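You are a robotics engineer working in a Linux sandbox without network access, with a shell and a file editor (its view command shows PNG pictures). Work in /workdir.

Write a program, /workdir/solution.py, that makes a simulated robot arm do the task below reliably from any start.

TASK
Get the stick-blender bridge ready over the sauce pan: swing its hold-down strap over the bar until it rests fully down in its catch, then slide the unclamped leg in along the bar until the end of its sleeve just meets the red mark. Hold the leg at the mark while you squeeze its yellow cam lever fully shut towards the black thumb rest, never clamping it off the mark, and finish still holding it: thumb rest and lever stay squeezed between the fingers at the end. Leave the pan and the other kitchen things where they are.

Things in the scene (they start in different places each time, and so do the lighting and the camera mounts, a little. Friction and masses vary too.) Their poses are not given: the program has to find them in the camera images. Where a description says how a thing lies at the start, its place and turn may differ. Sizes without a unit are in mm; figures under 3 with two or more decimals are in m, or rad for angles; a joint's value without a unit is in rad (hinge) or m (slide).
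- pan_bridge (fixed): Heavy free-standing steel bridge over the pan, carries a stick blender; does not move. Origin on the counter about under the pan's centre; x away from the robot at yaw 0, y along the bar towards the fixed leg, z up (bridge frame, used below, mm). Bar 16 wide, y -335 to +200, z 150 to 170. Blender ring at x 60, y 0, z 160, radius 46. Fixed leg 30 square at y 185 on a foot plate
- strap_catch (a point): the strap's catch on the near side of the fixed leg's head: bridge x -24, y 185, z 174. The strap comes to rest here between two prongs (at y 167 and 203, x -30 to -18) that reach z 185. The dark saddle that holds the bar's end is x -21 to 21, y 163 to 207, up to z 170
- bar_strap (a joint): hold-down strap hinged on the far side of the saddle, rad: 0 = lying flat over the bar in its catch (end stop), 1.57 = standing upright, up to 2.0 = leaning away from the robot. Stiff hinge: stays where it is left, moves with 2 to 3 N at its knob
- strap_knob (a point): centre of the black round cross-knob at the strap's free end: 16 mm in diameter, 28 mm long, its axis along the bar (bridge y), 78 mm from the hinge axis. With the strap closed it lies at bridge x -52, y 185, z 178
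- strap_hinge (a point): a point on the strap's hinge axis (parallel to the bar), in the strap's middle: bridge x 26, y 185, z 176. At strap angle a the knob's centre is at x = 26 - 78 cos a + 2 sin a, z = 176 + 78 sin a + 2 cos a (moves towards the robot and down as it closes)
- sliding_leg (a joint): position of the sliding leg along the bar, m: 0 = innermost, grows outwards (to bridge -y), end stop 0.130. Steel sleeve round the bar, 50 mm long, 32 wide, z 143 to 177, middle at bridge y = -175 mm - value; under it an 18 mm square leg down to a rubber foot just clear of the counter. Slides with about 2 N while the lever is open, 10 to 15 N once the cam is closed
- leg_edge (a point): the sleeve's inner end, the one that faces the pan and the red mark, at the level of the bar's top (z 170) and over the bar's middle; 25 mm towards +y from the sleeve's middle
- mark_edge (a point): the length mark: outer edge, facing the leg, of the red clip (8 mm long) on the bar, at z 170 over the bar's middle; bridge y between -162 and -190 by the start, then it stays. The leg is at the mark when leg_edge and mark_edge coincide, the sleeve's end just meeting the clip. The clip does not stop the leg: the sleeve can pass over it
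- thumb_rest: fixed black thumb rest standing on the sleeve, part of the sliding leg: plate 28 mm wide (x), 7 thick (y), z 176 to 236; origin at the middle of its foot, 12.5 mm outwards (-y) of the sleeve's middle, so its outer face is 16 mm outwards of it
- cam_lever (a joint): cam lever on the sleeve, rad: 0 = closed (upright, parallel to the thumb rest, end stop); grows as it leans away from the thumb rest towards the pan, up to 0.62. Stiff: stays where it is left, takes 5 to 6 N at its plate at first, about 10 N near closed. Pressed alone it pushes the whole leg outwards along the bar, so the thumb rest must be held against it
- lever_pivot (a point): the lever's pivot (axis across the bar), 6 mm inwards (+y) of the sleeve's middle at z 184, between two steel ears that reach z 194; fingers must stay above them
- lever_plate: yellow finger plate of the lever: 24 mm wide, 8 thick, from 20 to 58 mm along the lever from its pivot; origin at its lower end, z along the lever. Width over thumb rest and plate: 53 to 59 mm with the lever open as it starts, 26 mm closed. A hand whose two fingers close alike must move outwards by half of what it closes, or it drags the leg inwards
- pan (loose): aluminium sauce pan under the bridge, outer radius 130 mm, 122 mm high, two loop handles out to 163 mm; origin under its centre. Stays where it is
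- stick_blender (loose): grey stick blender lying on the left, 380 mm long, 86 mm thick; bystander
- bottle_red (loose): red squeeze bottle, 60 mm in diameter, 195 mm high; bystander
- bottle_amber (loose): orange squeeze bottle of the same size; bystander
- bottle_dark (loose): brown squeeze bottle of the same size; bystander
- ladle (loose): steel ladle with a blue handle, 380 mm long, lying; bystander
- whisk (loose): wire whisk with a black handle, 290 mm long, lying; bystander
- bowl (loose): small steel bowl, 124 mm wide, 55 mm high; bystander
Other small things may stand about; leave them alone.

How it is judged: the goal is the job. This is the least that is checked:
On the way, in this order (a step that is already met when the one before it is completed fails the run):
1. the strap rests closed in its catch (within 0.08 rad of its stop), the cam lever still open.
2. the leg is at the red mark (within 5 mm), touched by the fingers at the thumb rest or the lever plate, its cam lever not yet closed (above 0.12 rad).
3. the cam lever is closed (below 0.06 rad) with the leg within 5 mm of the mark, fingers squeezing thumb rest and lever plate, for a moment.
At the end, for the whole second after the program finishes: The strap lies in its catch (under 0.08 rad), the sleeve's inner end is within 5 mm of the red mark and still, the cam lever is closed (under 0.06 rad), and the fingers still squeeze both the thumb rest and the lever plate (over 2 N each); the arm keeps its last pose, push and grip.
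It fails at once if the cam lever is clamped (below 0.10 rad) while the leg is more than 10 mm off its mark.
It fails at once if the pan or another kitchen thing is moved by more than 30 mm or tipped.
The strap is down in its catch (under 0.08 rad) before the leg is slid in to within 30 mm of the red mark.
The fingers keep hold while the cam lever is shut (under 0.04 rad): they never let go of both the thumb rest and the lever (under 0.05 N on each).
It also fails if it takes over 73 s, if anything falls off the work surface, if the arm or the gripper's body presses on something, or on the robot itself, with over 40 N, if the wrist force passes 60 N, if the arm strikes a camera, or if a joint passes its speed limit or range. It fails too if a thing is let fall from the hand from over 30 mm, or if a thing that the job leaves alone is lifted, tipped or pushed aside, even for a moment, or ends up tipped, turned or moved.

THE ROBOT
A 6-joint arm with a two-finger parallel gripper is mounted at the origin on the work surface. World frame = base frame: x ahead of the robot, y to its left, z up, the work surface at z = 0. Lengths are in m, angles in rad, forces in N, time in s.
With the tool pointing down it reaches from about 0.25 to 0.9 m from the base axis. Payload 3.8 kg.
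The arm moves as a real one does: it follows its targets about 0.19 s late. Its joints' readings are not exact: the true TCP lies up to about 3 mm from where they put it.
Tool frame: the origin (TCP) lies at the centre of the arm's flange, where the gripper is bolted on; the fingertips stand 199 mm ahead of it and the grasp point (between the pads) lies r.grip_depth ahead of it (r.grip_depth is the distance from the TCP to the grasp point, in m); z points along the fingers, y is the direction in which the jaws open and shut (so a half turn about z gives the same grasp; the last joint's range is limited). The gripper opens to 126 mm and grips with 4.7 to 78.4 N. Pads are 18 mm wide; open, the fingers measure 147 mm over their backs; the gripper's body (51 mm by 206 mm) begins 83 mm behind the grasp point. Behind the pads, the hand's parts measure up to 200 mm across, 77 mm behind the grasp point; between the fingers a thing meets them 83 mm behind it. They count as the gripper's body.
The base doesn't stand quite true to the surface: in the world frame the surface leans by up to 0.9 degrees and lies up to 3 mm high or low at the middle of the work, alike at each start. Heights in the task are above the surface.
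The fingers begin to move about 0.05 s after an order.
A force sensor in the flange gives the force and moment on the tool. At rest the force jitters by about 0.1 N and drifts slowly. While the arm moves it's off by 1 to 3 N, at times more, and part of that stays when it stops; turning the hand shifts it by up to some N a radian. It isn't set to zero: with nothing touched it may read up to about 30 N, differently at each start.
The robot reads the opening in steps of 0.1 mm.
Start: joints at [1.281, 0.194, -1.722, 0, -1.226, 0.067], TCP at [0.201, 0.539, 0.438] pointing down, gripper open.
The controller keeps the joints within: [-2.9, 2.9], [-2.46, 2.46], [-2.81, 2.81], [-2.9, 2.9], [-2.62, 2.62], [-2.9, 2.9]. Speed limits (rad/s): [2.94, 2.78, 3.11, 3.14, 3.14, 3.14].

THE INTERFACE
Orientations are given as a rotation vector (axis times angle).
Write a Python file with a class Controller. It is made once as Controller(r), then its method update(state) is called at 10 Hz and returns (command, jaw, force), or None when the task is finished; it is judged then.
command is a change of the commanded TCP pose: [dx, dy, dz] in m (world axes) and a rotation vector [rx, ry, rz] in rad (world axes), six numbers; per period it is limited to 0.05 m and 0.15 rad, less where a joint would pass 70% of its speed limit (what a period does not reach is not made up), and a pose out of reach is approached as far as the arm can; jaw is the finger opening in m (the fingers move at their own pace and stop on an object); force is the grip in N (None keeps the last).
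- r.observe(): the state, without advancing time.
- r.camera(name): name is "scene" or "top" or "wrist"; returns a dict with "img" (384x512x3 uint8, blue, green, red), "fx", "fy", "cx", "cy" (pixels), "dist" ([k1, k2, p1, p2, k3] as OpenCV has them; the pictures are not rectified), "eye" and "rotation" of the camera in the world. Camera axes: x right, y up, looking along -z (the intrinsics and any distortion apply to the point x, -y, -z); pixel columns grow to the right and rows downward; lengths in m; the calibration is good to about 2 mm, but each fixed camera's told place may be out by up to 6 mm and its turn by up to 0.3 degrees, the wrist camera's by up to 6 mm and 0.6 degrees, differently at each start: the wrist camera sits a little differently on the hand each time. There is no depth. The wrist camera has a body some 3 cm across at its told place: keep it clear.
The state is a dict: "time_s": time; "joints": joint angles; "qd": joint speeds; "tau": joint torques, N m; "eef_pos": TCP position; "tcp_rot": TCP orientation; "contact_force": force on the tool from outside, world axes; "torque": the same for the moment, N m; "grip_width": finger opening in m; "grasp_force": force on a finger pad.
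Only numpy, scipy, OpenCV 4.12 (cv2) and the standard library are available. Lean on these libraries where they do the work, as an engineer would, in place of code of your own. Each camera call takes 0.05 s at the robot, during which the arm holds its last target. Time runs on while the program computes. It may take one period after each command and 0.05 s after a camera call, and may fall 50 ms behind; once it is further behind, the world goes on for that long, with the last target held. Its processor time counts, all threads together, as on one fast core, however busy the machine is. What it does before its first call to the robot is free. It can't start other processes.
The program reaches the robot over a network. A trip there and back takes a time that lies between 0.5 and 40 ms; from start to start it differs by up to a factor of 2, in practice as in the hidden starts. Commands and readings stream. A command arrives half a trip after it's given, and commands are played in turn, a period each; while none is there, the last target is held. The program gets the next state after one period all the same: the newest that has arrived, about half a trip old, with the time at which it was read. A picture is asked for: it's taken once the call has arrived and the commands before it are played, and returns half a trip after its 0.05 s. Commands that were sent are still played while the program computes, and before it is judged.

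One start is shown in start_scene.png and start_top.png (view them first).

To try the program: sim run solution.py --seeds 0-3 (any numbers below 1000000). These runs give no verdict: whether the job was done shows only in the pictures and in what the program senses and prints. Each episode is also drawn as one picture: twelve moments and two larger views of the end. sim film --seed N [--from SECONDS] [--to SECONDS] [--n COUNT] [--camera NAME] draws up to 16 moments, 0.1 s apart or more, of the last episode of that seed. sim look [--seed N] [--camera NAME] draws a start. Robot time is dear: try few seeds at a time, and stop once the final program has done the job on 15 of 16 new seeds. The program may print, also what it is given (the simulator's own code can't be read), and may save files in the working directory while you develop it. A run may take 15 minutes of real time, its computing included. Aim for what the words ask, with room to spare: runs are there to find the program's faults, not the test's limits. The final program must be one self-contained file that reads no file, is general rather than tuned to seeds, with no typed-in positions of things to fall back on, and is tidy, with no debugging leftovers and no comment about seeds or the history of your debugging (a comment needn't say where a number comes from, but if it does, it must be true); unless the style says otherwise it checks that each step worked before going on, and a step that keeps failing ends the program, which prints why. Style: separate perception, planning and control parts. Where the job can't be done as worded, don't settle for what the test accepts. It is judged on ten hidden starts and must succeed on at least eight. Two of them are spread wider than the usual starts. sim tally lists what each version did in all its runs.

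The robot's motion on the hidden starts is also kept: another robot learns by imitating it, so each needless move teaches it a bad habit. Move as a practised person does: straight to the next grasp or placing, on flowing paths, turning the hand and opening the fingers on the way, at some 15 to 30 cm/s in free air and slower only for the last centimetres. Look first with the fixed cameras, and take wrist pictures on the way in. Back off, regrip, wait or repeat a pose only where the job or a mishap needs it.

View /workdir/start_scene.png

View /workdir/start_top.png

```bash
cd /workdir; ls -la; sim --help; nproc; python3 -c "import cv2,scipy,numpy;print(cv2.__version__,scipy.__version__,numpy.__version__)"
```

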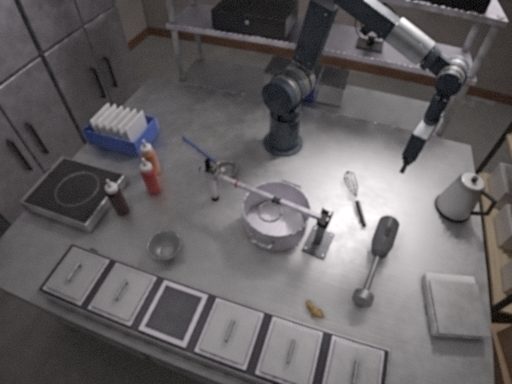

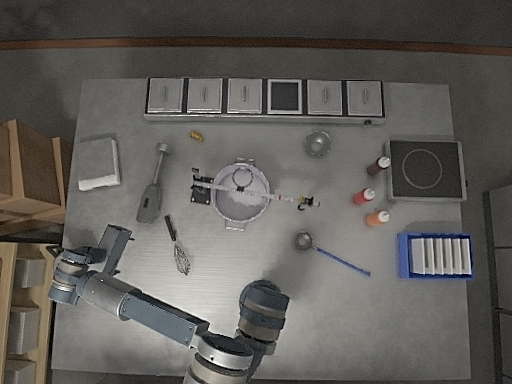

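```text
total 564
drwxr-xr-x  3 agent agent   4096 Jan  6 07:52 .
drwxr-xr-x 23 root  root    4096 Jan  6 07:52 ..
drwxr-xr-x  2 agent agent   4096 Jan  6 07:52 pics
-rw-r--r--  1 agent agent 271168 Jan  1  1970 start_scene.png
-rw-r--r--  1 agent agent 286865 Jan  1  1970 start_top.png
usage: sim [-h] {run,look,film,tally} ...

positional arguments:
  {run,look,film,tally}

options:
  -h, --help            show this help message and exit
4
4.12.0 1.16.1 2.3.5
```

```bash
cd /workdir; for c in run look film tally; do sim $c --help; done; ls pics; python3 -c "
import cv2
for n,(x,y) in {'top':(180,130),'scene':(190,130)}.items():
    a=cv2.imread(f'start_{n}.png'); cv2.imwrite(f'/tmp/{n}.png',cv2.resize(a[y:y+130,x:x+160],None,fx=7,fy=7,interpolation=cv2.INTER_CUBIC))
"
```

View /tmp/top.png

View /tmp/scene.png

```text
usage: sim run [-h] [--seeds SEEDS] [--film] program

positional arguments:
  program

options:
  -h, --help     show this help message and exit
  --seeds SEEDS
  --film
usage: sim look [-h] [--seed SEED] [--camera CAMERA]

options:
  -h, --help       show this help message and exit
  --seed SEED
  --camera CAMERA
usage: sim film [-h] [--seed SEED] [--from START] [--to STOP] [--n N]
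                [--camera CAMERA]

options:
  -h, --help       show this help message and exit
  --seed SEED
  --from START
  --to STOP
  --n N
  --camera CAMERA
usage: sim tally [-h] [program]

positional arguments:
  program

options:
  -h, --help  show this help message and exit
```

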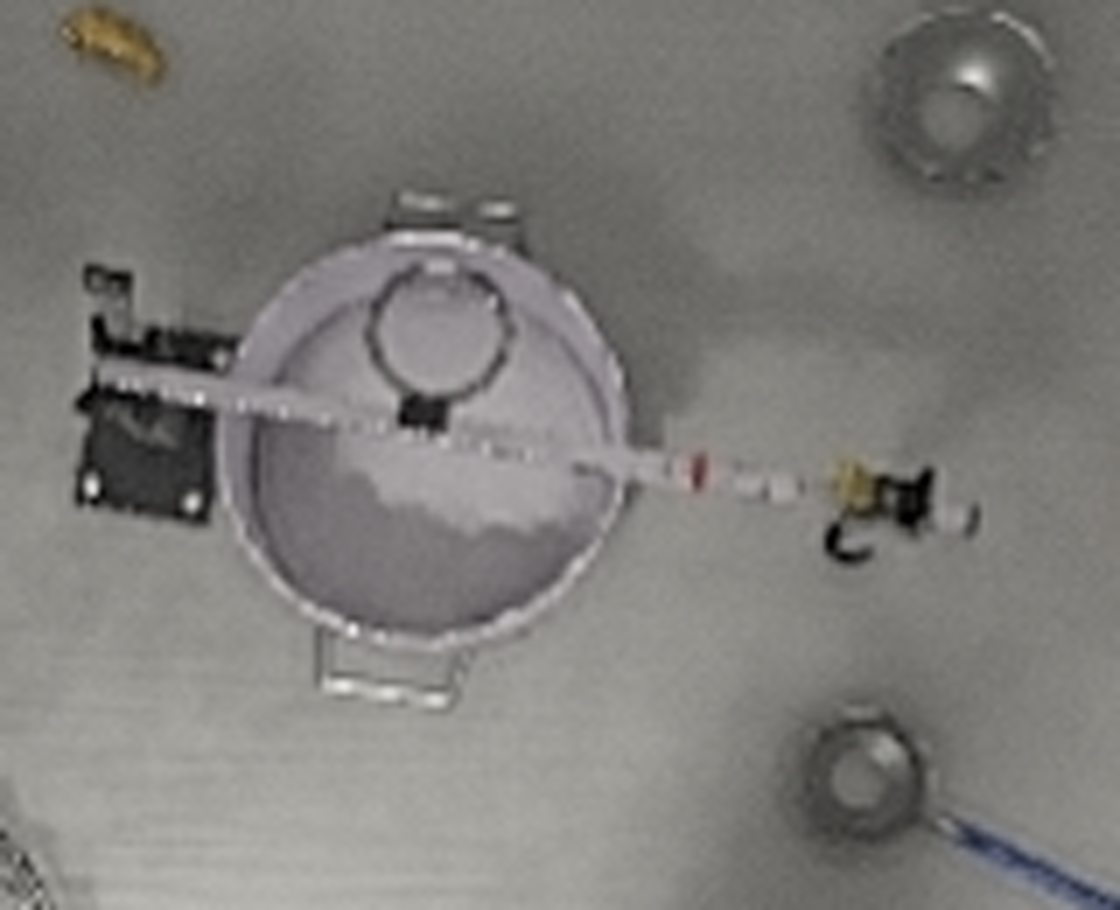

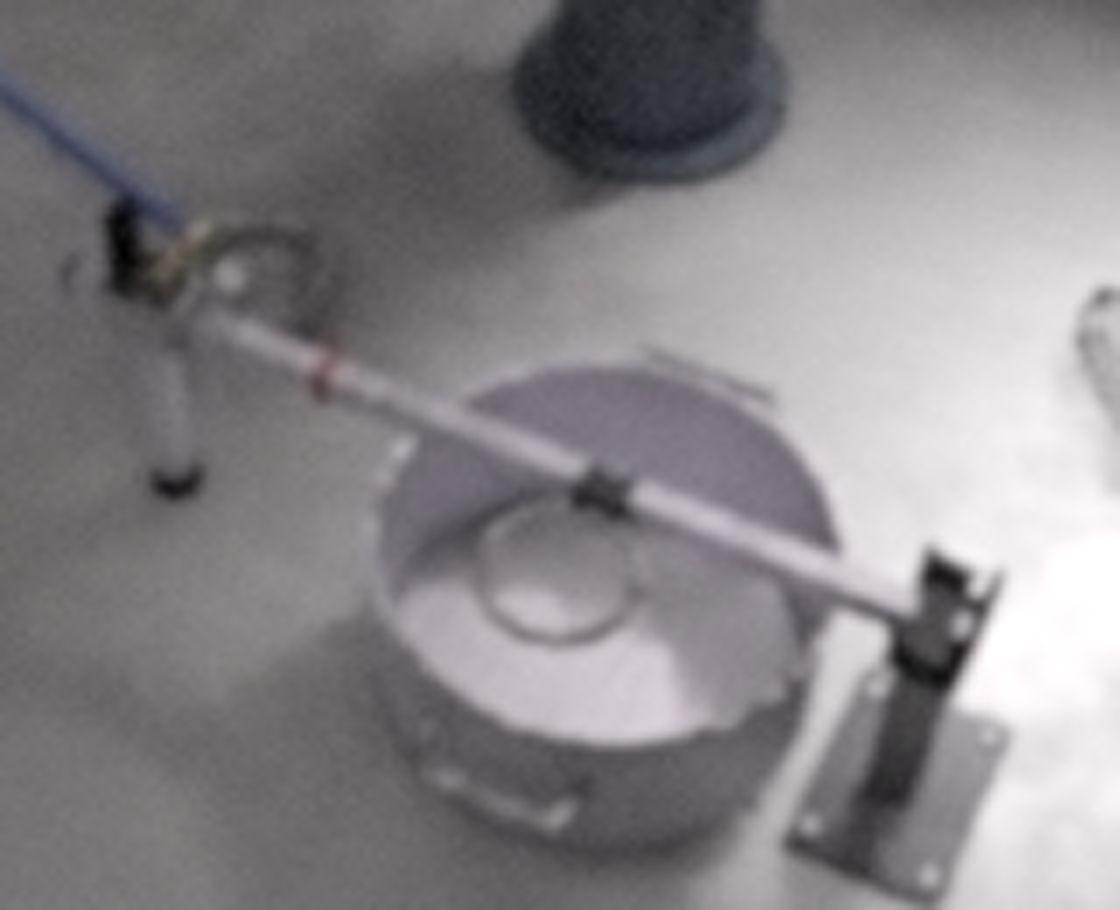

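```bash
cd /workdir; mkdir -p d; cat > probe0.py <<'E'
import pickle,time,os,glob
class Controller:
    def __init__(s,r):
        s.r=r
    def update(s,st):
        r=s.r
        d={n:r.camera(n) for n in('top','scene','wrist')}
        d['top2']=r.camera('top')
        d['st']=st
        k=len(glob.glob('d/s_*.pkl'))
        pickle.dump(d,open(f'd/s_{st["contact_force"][0]:.4f}.pkl','wb'))
        print(r.grip_depth,st,[a for a in dir(r) if a[0]!='_'])
        for n in('top','scene','wrist'): print(n,{k:v for k,v in d[n].items() if k!='img'})
        return None
E
time sim run probe0.py --seeds 0-1; ls d pics
```

```text
seed 0: ran (1.51 s)
  peaks (forces smoothed over 0.04 s; joint_speed as a share of its limit): {'wrist_N': 0.03, 'joint_speed': 0.0}
  printed:
    0.1877 {'time_s': 0.0, 'joints': array([ 1.28118148e+00,  1.94210431e-01, -1.72379861e+00,  7.98353977e-05,
           -1.22569842e+00,  6.71632560e-02]), 'qd': array([ 0.00085004, -0.00051913, -0.00129138, -0.00052699, -0.00205412,
            0.00016209]), 'tau': array([ 2.47380134e-01, -3.43700196e+01,  2.34171247e+01, -8.82938072e-01,
           -1.35320935e-02,  5.30424322e-03]), 'eef_pos': array([0.20073821, 0.53844016, 0.43662358]), 'tcp_rot': array([ 2.5793586 ,  1.79125148, -0.00266774]), 'contact_force': array([  8.25432867,  15.53401199, -25.99836674]), 'torque': array([ 0.38848104, -0.48318518, -0.16438862]), 'grasp_force': 0.0, 'grip_width': 0.126144} ['Unreachable', 'camera', 'grip_depth', 'observe']
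    top {'fx': 322.42451864854337, 'fy': 322.42451864854337, 'cx': 252.24312331486385, 'cy': 194.00911821281076, 'dist': array([-0.05823043,  0.        ,  0.        ,  0.        ,  0.        ]), 'eye': array([0.23144228, 0.02368409, 1.48641271]), 'rotation': array([ 0.13430129, -0.14031862, -1.57345642])}
    scene {'fx': 323.41276892923287, 'fy': 323.41276892923287, 'cx': 258.13583148637804, 'cy': 195.41282477964546, 'dist': array([-0.08747575,  0.        ,  0.        ,  0.        ,  0.        ]), 'eye': array([1.16046905, 0.25705043, 1.1253934 ]), 'rotation': array([0.45121442, 0.61103144, 1.80259469])}
    wrist {'fx': 345.6460665947756, 'fy': 345.6460665947756, 'cx': 255.03157764805823, 'cy': 193.64718189336088, 'dist': array([-0.00117126,  0.        ,  0.        ,  0.        ,  0.        ]), 'eye': array([0.22837474, 0.6085725 , 0.41641259]), 'rotation': array([-0.25751734,  0.04573814, -0.35407071])}
seed 1: ran (1.51 s)
  peaks (forces smoothed over 0.04 s; joint_speed as a share of its limit): {'wrist_N': 0.03, 'joint_speed': 0.0}
  printed:
    0.1877 {'time_s': 0.0, 'joints': array([ 1.28119844e+00,  1.94225967e-01, -1.72382225e+00,  6.29606375e-05,
           -1.22569363e+00,  6.72080973e-02]), 'qd': array([-2.35998530e-04,  2.46453976e-04, -1.05974561e-03,  6.12816602e-05,
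            9.67996919e-04,  1.53242728e-03]), 'tau': array([ 2.50248914e-01, -3.43873671e+01,  2.34236722e+01, -8.80973448e-01,
            1.08657056e-03,  1.23319694e-02]), 'eef_pos': array([0.20073002, 0.53843842, 0.43660407]), 'tcp_rot': array([ 2.57935057,  1.79120353, -0.00269428]), 'contact_force': array([  2.22187771, -15.04488831,  -6.71039423]), 'torque': array([-0.15808241,  0.06145327, -0.17592946]), 'grasp_force': 0.0, 'grip_width': 0.126144} ['Unreachable', 'camera', 'grip_depth', 'observe']
    top {'fx': 322.42451864854337, 'fy': 322.42451864854337, 'cx': 252.24312331486385, 'cy': 194.00911821281076, 'dist': array([-0.05823043,  0.        ,  0.        ,  0.        ,  0.        ]), 'eye': array([0.21379777, 0.03429964, 1.50733445]), 'rotation': array([ 0.14412647, -0.14222846, -1.58614252])}
    scene {'fx': 323.41276892923287, 'fy': 323.41276892923287, 'cx': 258.13583148637804, 'cy': 195.41282477964546, 'dist': array([-0.08747575,  0.        ,  0.        ,  0.        ,  0.        ]), 'eye': array([1.16351545, 0.23555813, 1.08708204]), 'rotation': array([0.46719402, 0.6076139 , 1.76294416])}
    wrist {'fx': 345.6460665947756, 'fy': 345.6460665947756, 'cx': 255.03157764805823, 'cy': 193.64718189336088, 'dist': array([-0.00117126,  0.        ,  0.        ,  0.        ,  0.        ]), 'eye': array([0.22837463, 0.60857257, 0.4164143 ]), 'rotation': array([-0.25751734,  0.04573814, -0.35407071])}
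2 run
d:
s_2.2219.pkl
s_8.2543.pkl

pics:

real	0m3.258s
user	0m0.027s
sys	0m0.008s
```

```bash
cd /workdir; sed -i '/print/d' probe0.py; sim run probe0.py --seeds 2-11 | tail -3; python3 -c "
import pickle,glob,cv2,numpy as np,os
from scipy.spatial.transform import Rotation as R
fs=sorted(glob.glob('d/s_*.pkl'),key=os.path.getmtime)
T=[];S=[]
for i,f in enumerate(fs):
    d=pickle.load(open(f,'rb'));os.rename(f,f'd/start{i}.pkl')
    T.append(cv2.resize(d['top']['img'][120:270,160:360],None,fx=2.5,fy=2.5,interpolation=cv2.INTER_CUBIC))
    S.append(cv2.resize(d['scene']['img'][130:280,170:370],None,fx=2.5,fy=2.5,interpolation=cv2.INTER_CUBIC))
    Rt=R.from_rotvec(d['st']['tcp_rot']);w=d['wrist']
    print(Rt.inv().apply(w['eye']-d['st']['eef_pos']),(Rt.inv()*R.from_rotvec(w['rotation'])).as_matrix().round(3).tolist(),d['top']['eye'].round(3))
print(Rt.as_matrix())
g=lambda T:np.vstack([np.hstack(T[i:i+4]) for i in(0,4,8)])
cv2.imwrite('/tmp/top.png',g(T));cv2.imwrite('/tmp/scene.png',g(S));cv2.imwrite('/tmp/w.png',cv2.resize(w['img'],None,fx=2,fy=2))
"
```

View /tmp/top.png

View /tmp/scene.png

View /tmp/w.png

```text
seed 11: ran (1.51 s)
  peaks (forces smoothed over 0.04 s; joint_speed as a share of its limit): {'wrist_N': 0.03, 'joint_speed': 0.0}
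10 run
[0.07541076 0.00139857 0.02005163] [[0.001, 0.967, 0.255], [1.0, -0.001, -0.001], [-0.001, 0.255, -0.967]] [0.231 0.024 1.486]
[0.07541594 0.00140347 0.02002792] [[0.001, 0.967, 0.255], [1.0, -0.001, -0.001], [-0.0, 0.255, -0.967]] [0.214 0.034 1.507]
[0.07541333 0.00141023 0.02003994] [[0.001, 0.967, 0.255], [1.0, -0.001, -0.001], [-0.0, 0.255, -0.967]] [0.224 0.046 1.498]
[0.07541403 0.00141058 0.02002782] [[0.001, 0.967, 0.255], [1.0, -0.001, -0.001], [-0.001, 0.255, -0.967]] [0.238 0.034 1.514]
[0.07541474 0.00141017 0.02002958] [[0.001, 0.967, 0.255], [1.0, -0.001, -0.001], [-0.001, 0.255, -0.967]] [0.215 0.021 1.511]
[0.07541345 0.00142028 0.02002891] [[0.001, 0.967, 0.255], [1.0, -0.001, -0.001], [-0.001, 0.255, -0.967]] [0.225 0.051 1.513]
[0.07541647 0.0013944  0.02002624] [[0.001, 0.967, 0.255], [1.0, -0.001, -0.001], [-0.0, 0.255, -0.967]] [0.211 0.025 1.491]
[0.0754219  0.00139114 0.02003973] [[0.001, 0.967, 0.255], [1.0, -0.001, -0.001], [-0.001, 0.255, -0.967]] [0.251 0.02  1.501]
[0.07541318 0.00142377 0.02005228] [[0.001, 0.967, 0.255], [1.0, -0.001, -0.001], [-0.001, 0.255, -0.967]] [0.224 0.034 1.512]
[0.07542285 0.00140667 0.0200157 ] [[0.001, 0.967, 0.255], [1.0, -0.001, -0.001], [-0.001, 0.255, -0.967]] [0.246 0.043 1.503]
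[0.07542078 0.0014117  0.02001807] [[0.001, 0.967, 0.255], [1.0, -0.001, -0.001], [-0.0, 0.255, -0.967]] [0.221 0.026 1.518]
[0.07541266 0.00140881 0.02001693] [[0.001, 0.967, 0.255], [1.0, -0.001, -0.001], [-0.001, 0.255, -0.967]] [0.251 0.025 1.518]
[[ 3.49289264e-01  9.37014688e-01 -6.95855712e-04]
 [ 9.37012462e-01 -3.49289951e-01 -2.04334036e-03]
 [-2.15769534e-03  6.16913755e-05 -9.99997670e-01]]
```

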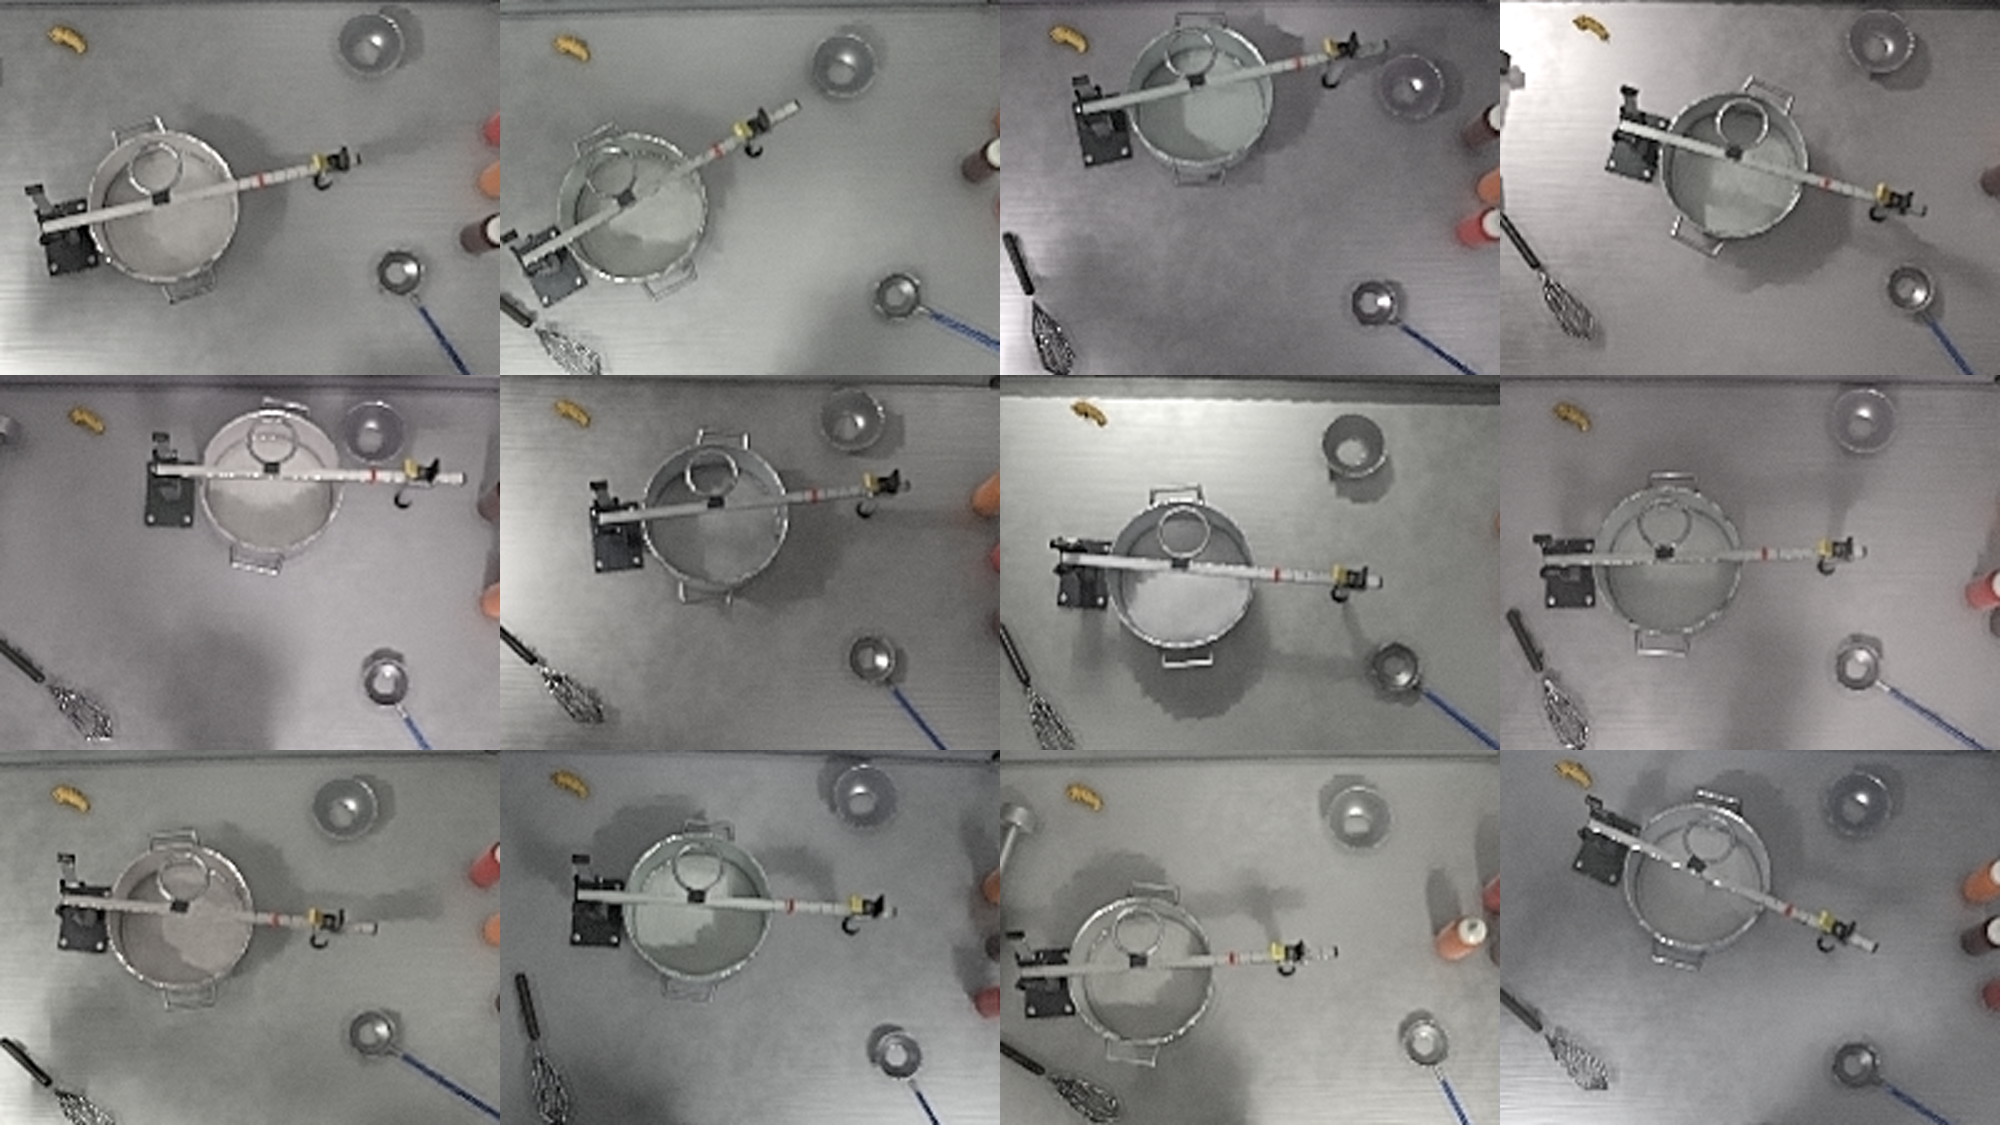

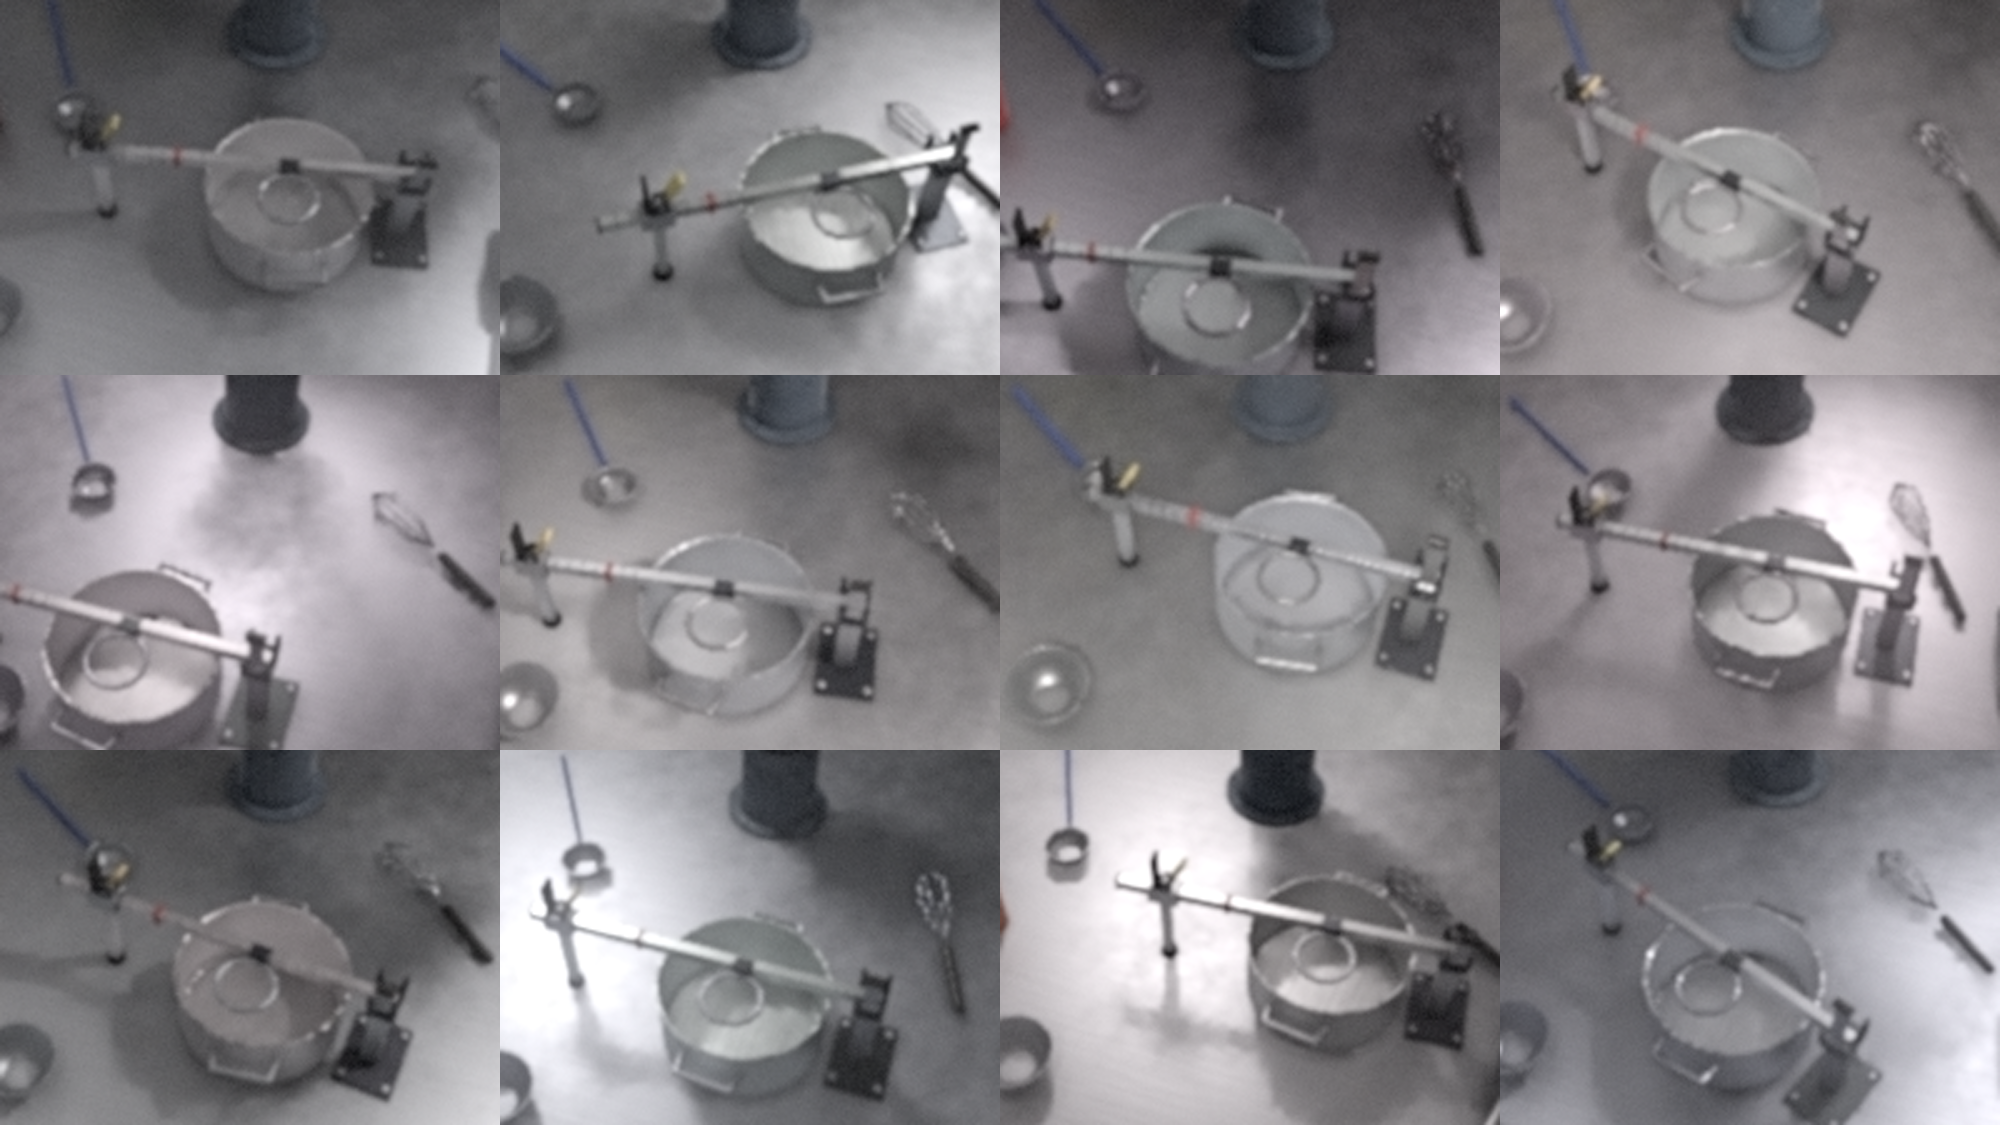

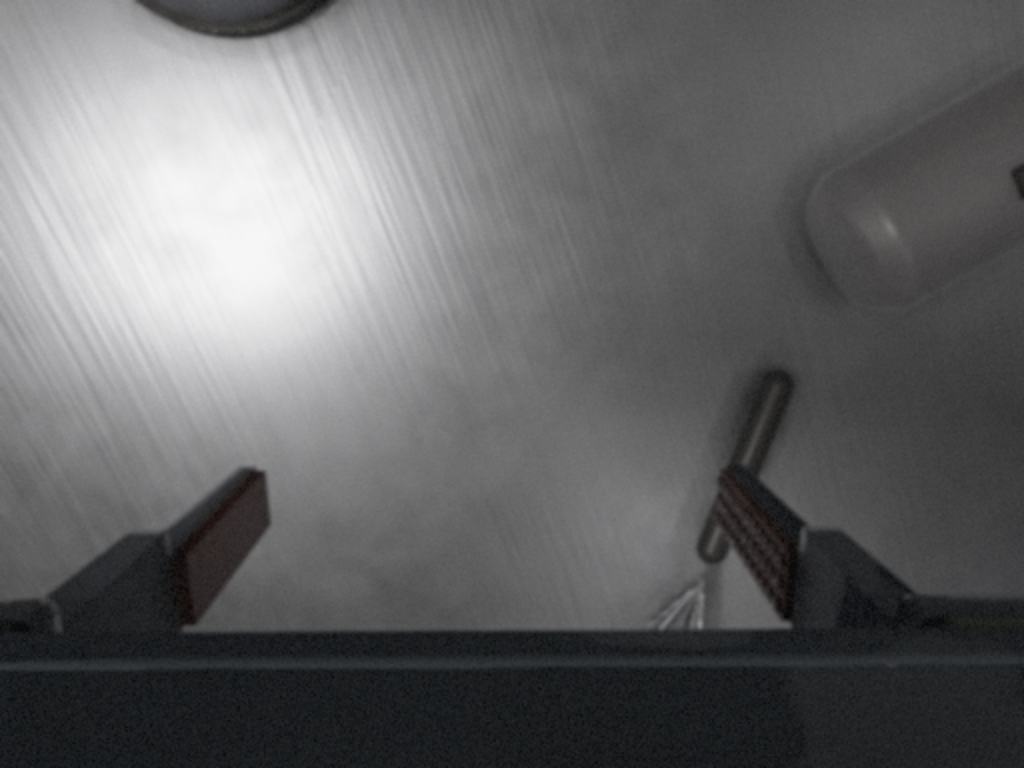

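```bash
cd /workdir; cat > coarse.py <<'E'
import numpy as np,cv2
from scipy.spatial.transform import Rotation as Rot
class View:
    def __init__(s,c):
        s.img=c['img'];s.K=np.array([[c['fx'],0,c['cx']],[0,c['fy'],c['cy']],[0,0,1]]);s.dist=np.array(c['dist'],float)
        s.eye=np.array(c['eye']);s.R=Rot.from_rotvec(c['rotation']).as_matrix()@np.diag([1,-1,-1])
    def project(s,P):
        P=np.asarray(P,float);q=(P-s.eye)@s.R
        n=q[...,:2]/q[...,2:];r2=(n*n).sum(-1,keepdims=True)
        return n*(1+s.dist[0]*r2)*np.diag(s.K)[:2]+s.K[:2,2]
    def on_plane(s,uv,z):
        n=cv2.undistortPoints(np.array(uv,float).reshape(-1,1,2),s.K,s.dist).reshape(-1,2)
        d=np.c_[n,np.ones(len(n))]@s.R.T
        return s.eye+d*((z-s.eye[2])/d[:,2:])
def blobs(m,t,amax):
    n,l,st,c=cv2.connectedComponentsWithStats((m>t).astype('u1'))
    return [c[i] for i in range(1,n) if 2<=st[i,4]<=amax]
def coarse(v):
    f=cv2.GaussianBlur(v.img.astype('f4'),(0,0),.7);b,g,r=cv2.split(f)
    red=(r-np.maximum(g,b))/(r+20);yel=(np.minimum(r,g)-b)/(r+20)
    G=f.mean(2);best=None
    for a in v.on_plane(blobs(red,.1,30),.17):
        for y in v.on_plane(blobs(yel,.17,90),.215):
            d=(a-y)[:2];L=np.linalg.norm(d)
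            if not .02<L<.15: continue
            for da in np.arange(-.3,.3,.01):
                yaw=np.arctan2(d[1],d[0])-np.pi/2+da
                ex=np.array([np.cos(yaw),np.sin(yaw),0]);ey=np.array([-ex[1],ex[0],0])
                for m in np.arange(.155,.19,.002):
                    o=a+ey*m
                    P=np.array([o+ex*x+ey*yy for x,yy in[(.005,0),(.016,.185),(-.016,.185),(0,.03),(0,-.03),(0,.15)]])
                    uv=v.project(P).astype('f4');s=cv2.remap(G,uv[None,:,0],uv[None,:,1],1)[0]
                    sc=(s[3:].mean()-s[:3].mean())/s[3:].mean()-abs(da)*.3
                    if best is None or sc>best[0]: best=(sc,o,yaw,m,(y-o)@ey)
    return best
if __name__=='__main__':
    import pickle
    for i in range(12):
        d=pickle.load(open(f'd/start{i}.pkl','rb'));print(i,coarse(View(d['top'])))
E
python3 coarse.py
cat > probe1.py <<'E'
import pickle
E
cat coarse.py | sed '/__main__/,$d' >> probe1.py
cat >> probe1.py <<'E'
class Controller:
    def __init__(s,r):
        s.r=r;s.g=None;s.log=[];s.pics=[]
    def update(s,st):
        s.st=st;s.log.append(st)
        if s.g is None: s.g=s.run()
        return next(s.g,None)
    def pic(s,tag):
        c=s.r.camera('wrist');c['tag']=tag;c['st']=s.r.observe();c['st0']=s.st;s.pics.append(c)
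    def go(s,p,R,T,jaw,tag,every=4):
        p0,R0=s.p,s.R;w=(R*R0.inv()).as_rotvec();n=int(T*10)
        for k in range(1,n+1):
            u=k/n;u=u*u*(3-2*u);q=p0+(p-p0)*u;Q=Rot.from_rotvec(w*u)*R0
            c=np.r_[q-s.p,(Q*s.R.inv()).as_rotvec()];s.p,s.R=q,Q
            s.log[-1]=dict(s.log[-1],cmd=q,jaw=jaw)
            yield c,jaw,10
            if (n-k)%every==0: s.pic(tag+'m')
        for k in range(6): yield np.zeros(6),jaw,10
        s.pic(tag)
    def run(s):
        top=s.r.camera('top');scene=s.r.camera('scene');s.pic('start')
        sc,o,yaw,m,ly=coarse(View(top));o[2]=0
        s.p=s.st['eef_pos'].copy();s.R=Rot.from_rotvec(s.st['tcp_rot'])
        B=Rot.from_euler('z',yaw);R=B*Rot.from_euler('x',np.pi)
        W=lambda x,y,z:o+B.apply([x,y,z+.199])
        yield from s.go(W(.04,.185,.33),R,2,.07,'a')
        yield from s.go(W(.04,.185,.28),R,.6,.07,'b',9)
        yield from s.go(W(-.05,.185,.29),R,.8,.07,'c',9)
        yield from s.go(W(0,ly-.01,.30),R,2,.085,'d')
        yield from s.go(W(0,ly-.01,.26),R,.6,.085,'e',9)
        pickle.dump(dict(top=top,scene=scene,pics=s.pics,log=s.log,c=(o,yaw,m,ly)),open('d/p1_%.3f.pkl'%s.log[0]['contact_force'][0],'wb'))
E
sim run probe1.py --seeds 0-1; ls d
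```

```text
0 (np.float64(0.7325918884277345), array([0.43636538, 0.140816  , 0.17      ]), np.float64(0.2088490136065176), np.float64(0.17500000000000002), np.float64(-0.27589800002114756))
1 (np.float64(0.9970000000000001), array([0.04779828, 1.09441073, 0.17      ]), np.float64(1.5075837309277986), np.float64(0.18300000000000002), np.float64(-0.3067403428162886))
2 (np.float64(0.7422302775382994), array([0.15572478, 1.03795345, 0.17      ]), np.float64(-0.29422774862791384), np.float64(0.17500000000000002), np.float64(-0.20650120664626512))
3 (np.float64(0.9999999999999999), array([0.09076488, 1.10907196, 0.17      ]), np.float64(1.2672172239832673), np.float64(0.155), np.float64(-0.29086498673180305))
4 (np.float64(0.9999999999999999), array([-0.30839129,  1.05953907,  0.17      ]), np.float64(0.4284715960289465), np.float64(0.18300000000000002), np.float64(-0.24358800322781565))
5 (np.float64(0.9999999999999999), array([0.35227713, 1.10227093, 0.17      ]), np.float64(-0.6308574989317353), np.float64(0.18300000000000002), np.float64(-0.26466012152915513))
6 (np.float64(0.7822677702903749), array([0.44593109, 0.12142563, 0.17      ]), np.float64(-0.05273392593994569), np.float64(0.155), np.float64(-0.25783298543606936))
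7 (np.float64(0.6273604245185851), array([0.47311274, 0.13395925, 0.17      ]), np.float64(0.04475173923391257), np.float64(0.17300000000000001), np.float64(-0.27157430590278103))
8 (np.float64(0.9999999999999999), array([0.09698606, 1.10064321, 0.17      ]), np.float64(1.365225577518837), np.float64(0.155), np.float64(-0.18154048555844793))
9 (np.float64(0.9999999999999999), array([0.07495159, 1.04242367, 0.17      ]), np.float64(0.19612962399578554), np.float64(0.155), np.float64(-0.20460088885769778))
10 (np.float64(0.9999999999999999), array([-0.34691756,  1.03049933,  0.17      ]), np.float64(0.8839312419536964), np.float64(0.155), np.float64(-0.2501137141689242))
11 (np.float64(0.6907808837890625), array([0.36255597, 1.02203332, 0.17      ]), np.float64(-0.8390241398180072), np.float64(0.155), np.float64(-0.19607659858101628))
seed 0: ran (11.44 s, 0.05 s of it while the program computed)
  peaks (forces smoothed over 0.04 s; joint_speed as a share of its limit): {'wrist_N': 1.15, 'joint_speed': 0.27}
seed 1: ran (11.76 s, 0.37 s of it while the program computed)
  peaks (forces smoothed over 0.04 s; joint_speed as a share of its limit): {'wrist_N': 3.1, 'joint_speed': 0.67}
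  printed:
    /workdir/probe1.py:34: RuntimeWarning: invalid value encountered in scalar divide
      sc=(s[3:].mean()-s[:3].mean())/s[3:].mean()-abs(da)*.3
seed 0 drawn, picture: /workdir/pics/film_14_0.png
seed 1 drawn, picture: /workdir/pics/film_14_1.png
2 run
p1_2.222.pkl
p1_8.254.pkl
start0.pkl
start1.pkl
start10.pkl
start11.pkl
start2.pkl
start3.pkl
start4.pkl
start5.pkl
start6.pkl
start7.pkl
start8.pkl
start9.pkl
/workdir/coarse.py:33: RuntimeWarning: invalid value encountered in scalar divide
  sc=(s[3:].mean()-s[:3].mean())/s[3:].mean()-abs(da)*.3
/workdir/coarse.py:33: RuntimeWarning: divide by zero encountered in scalar divide
  sc=(s[3:].mean()-s[:3].mean())/s[3:].mean()-abs(da)*.3
```

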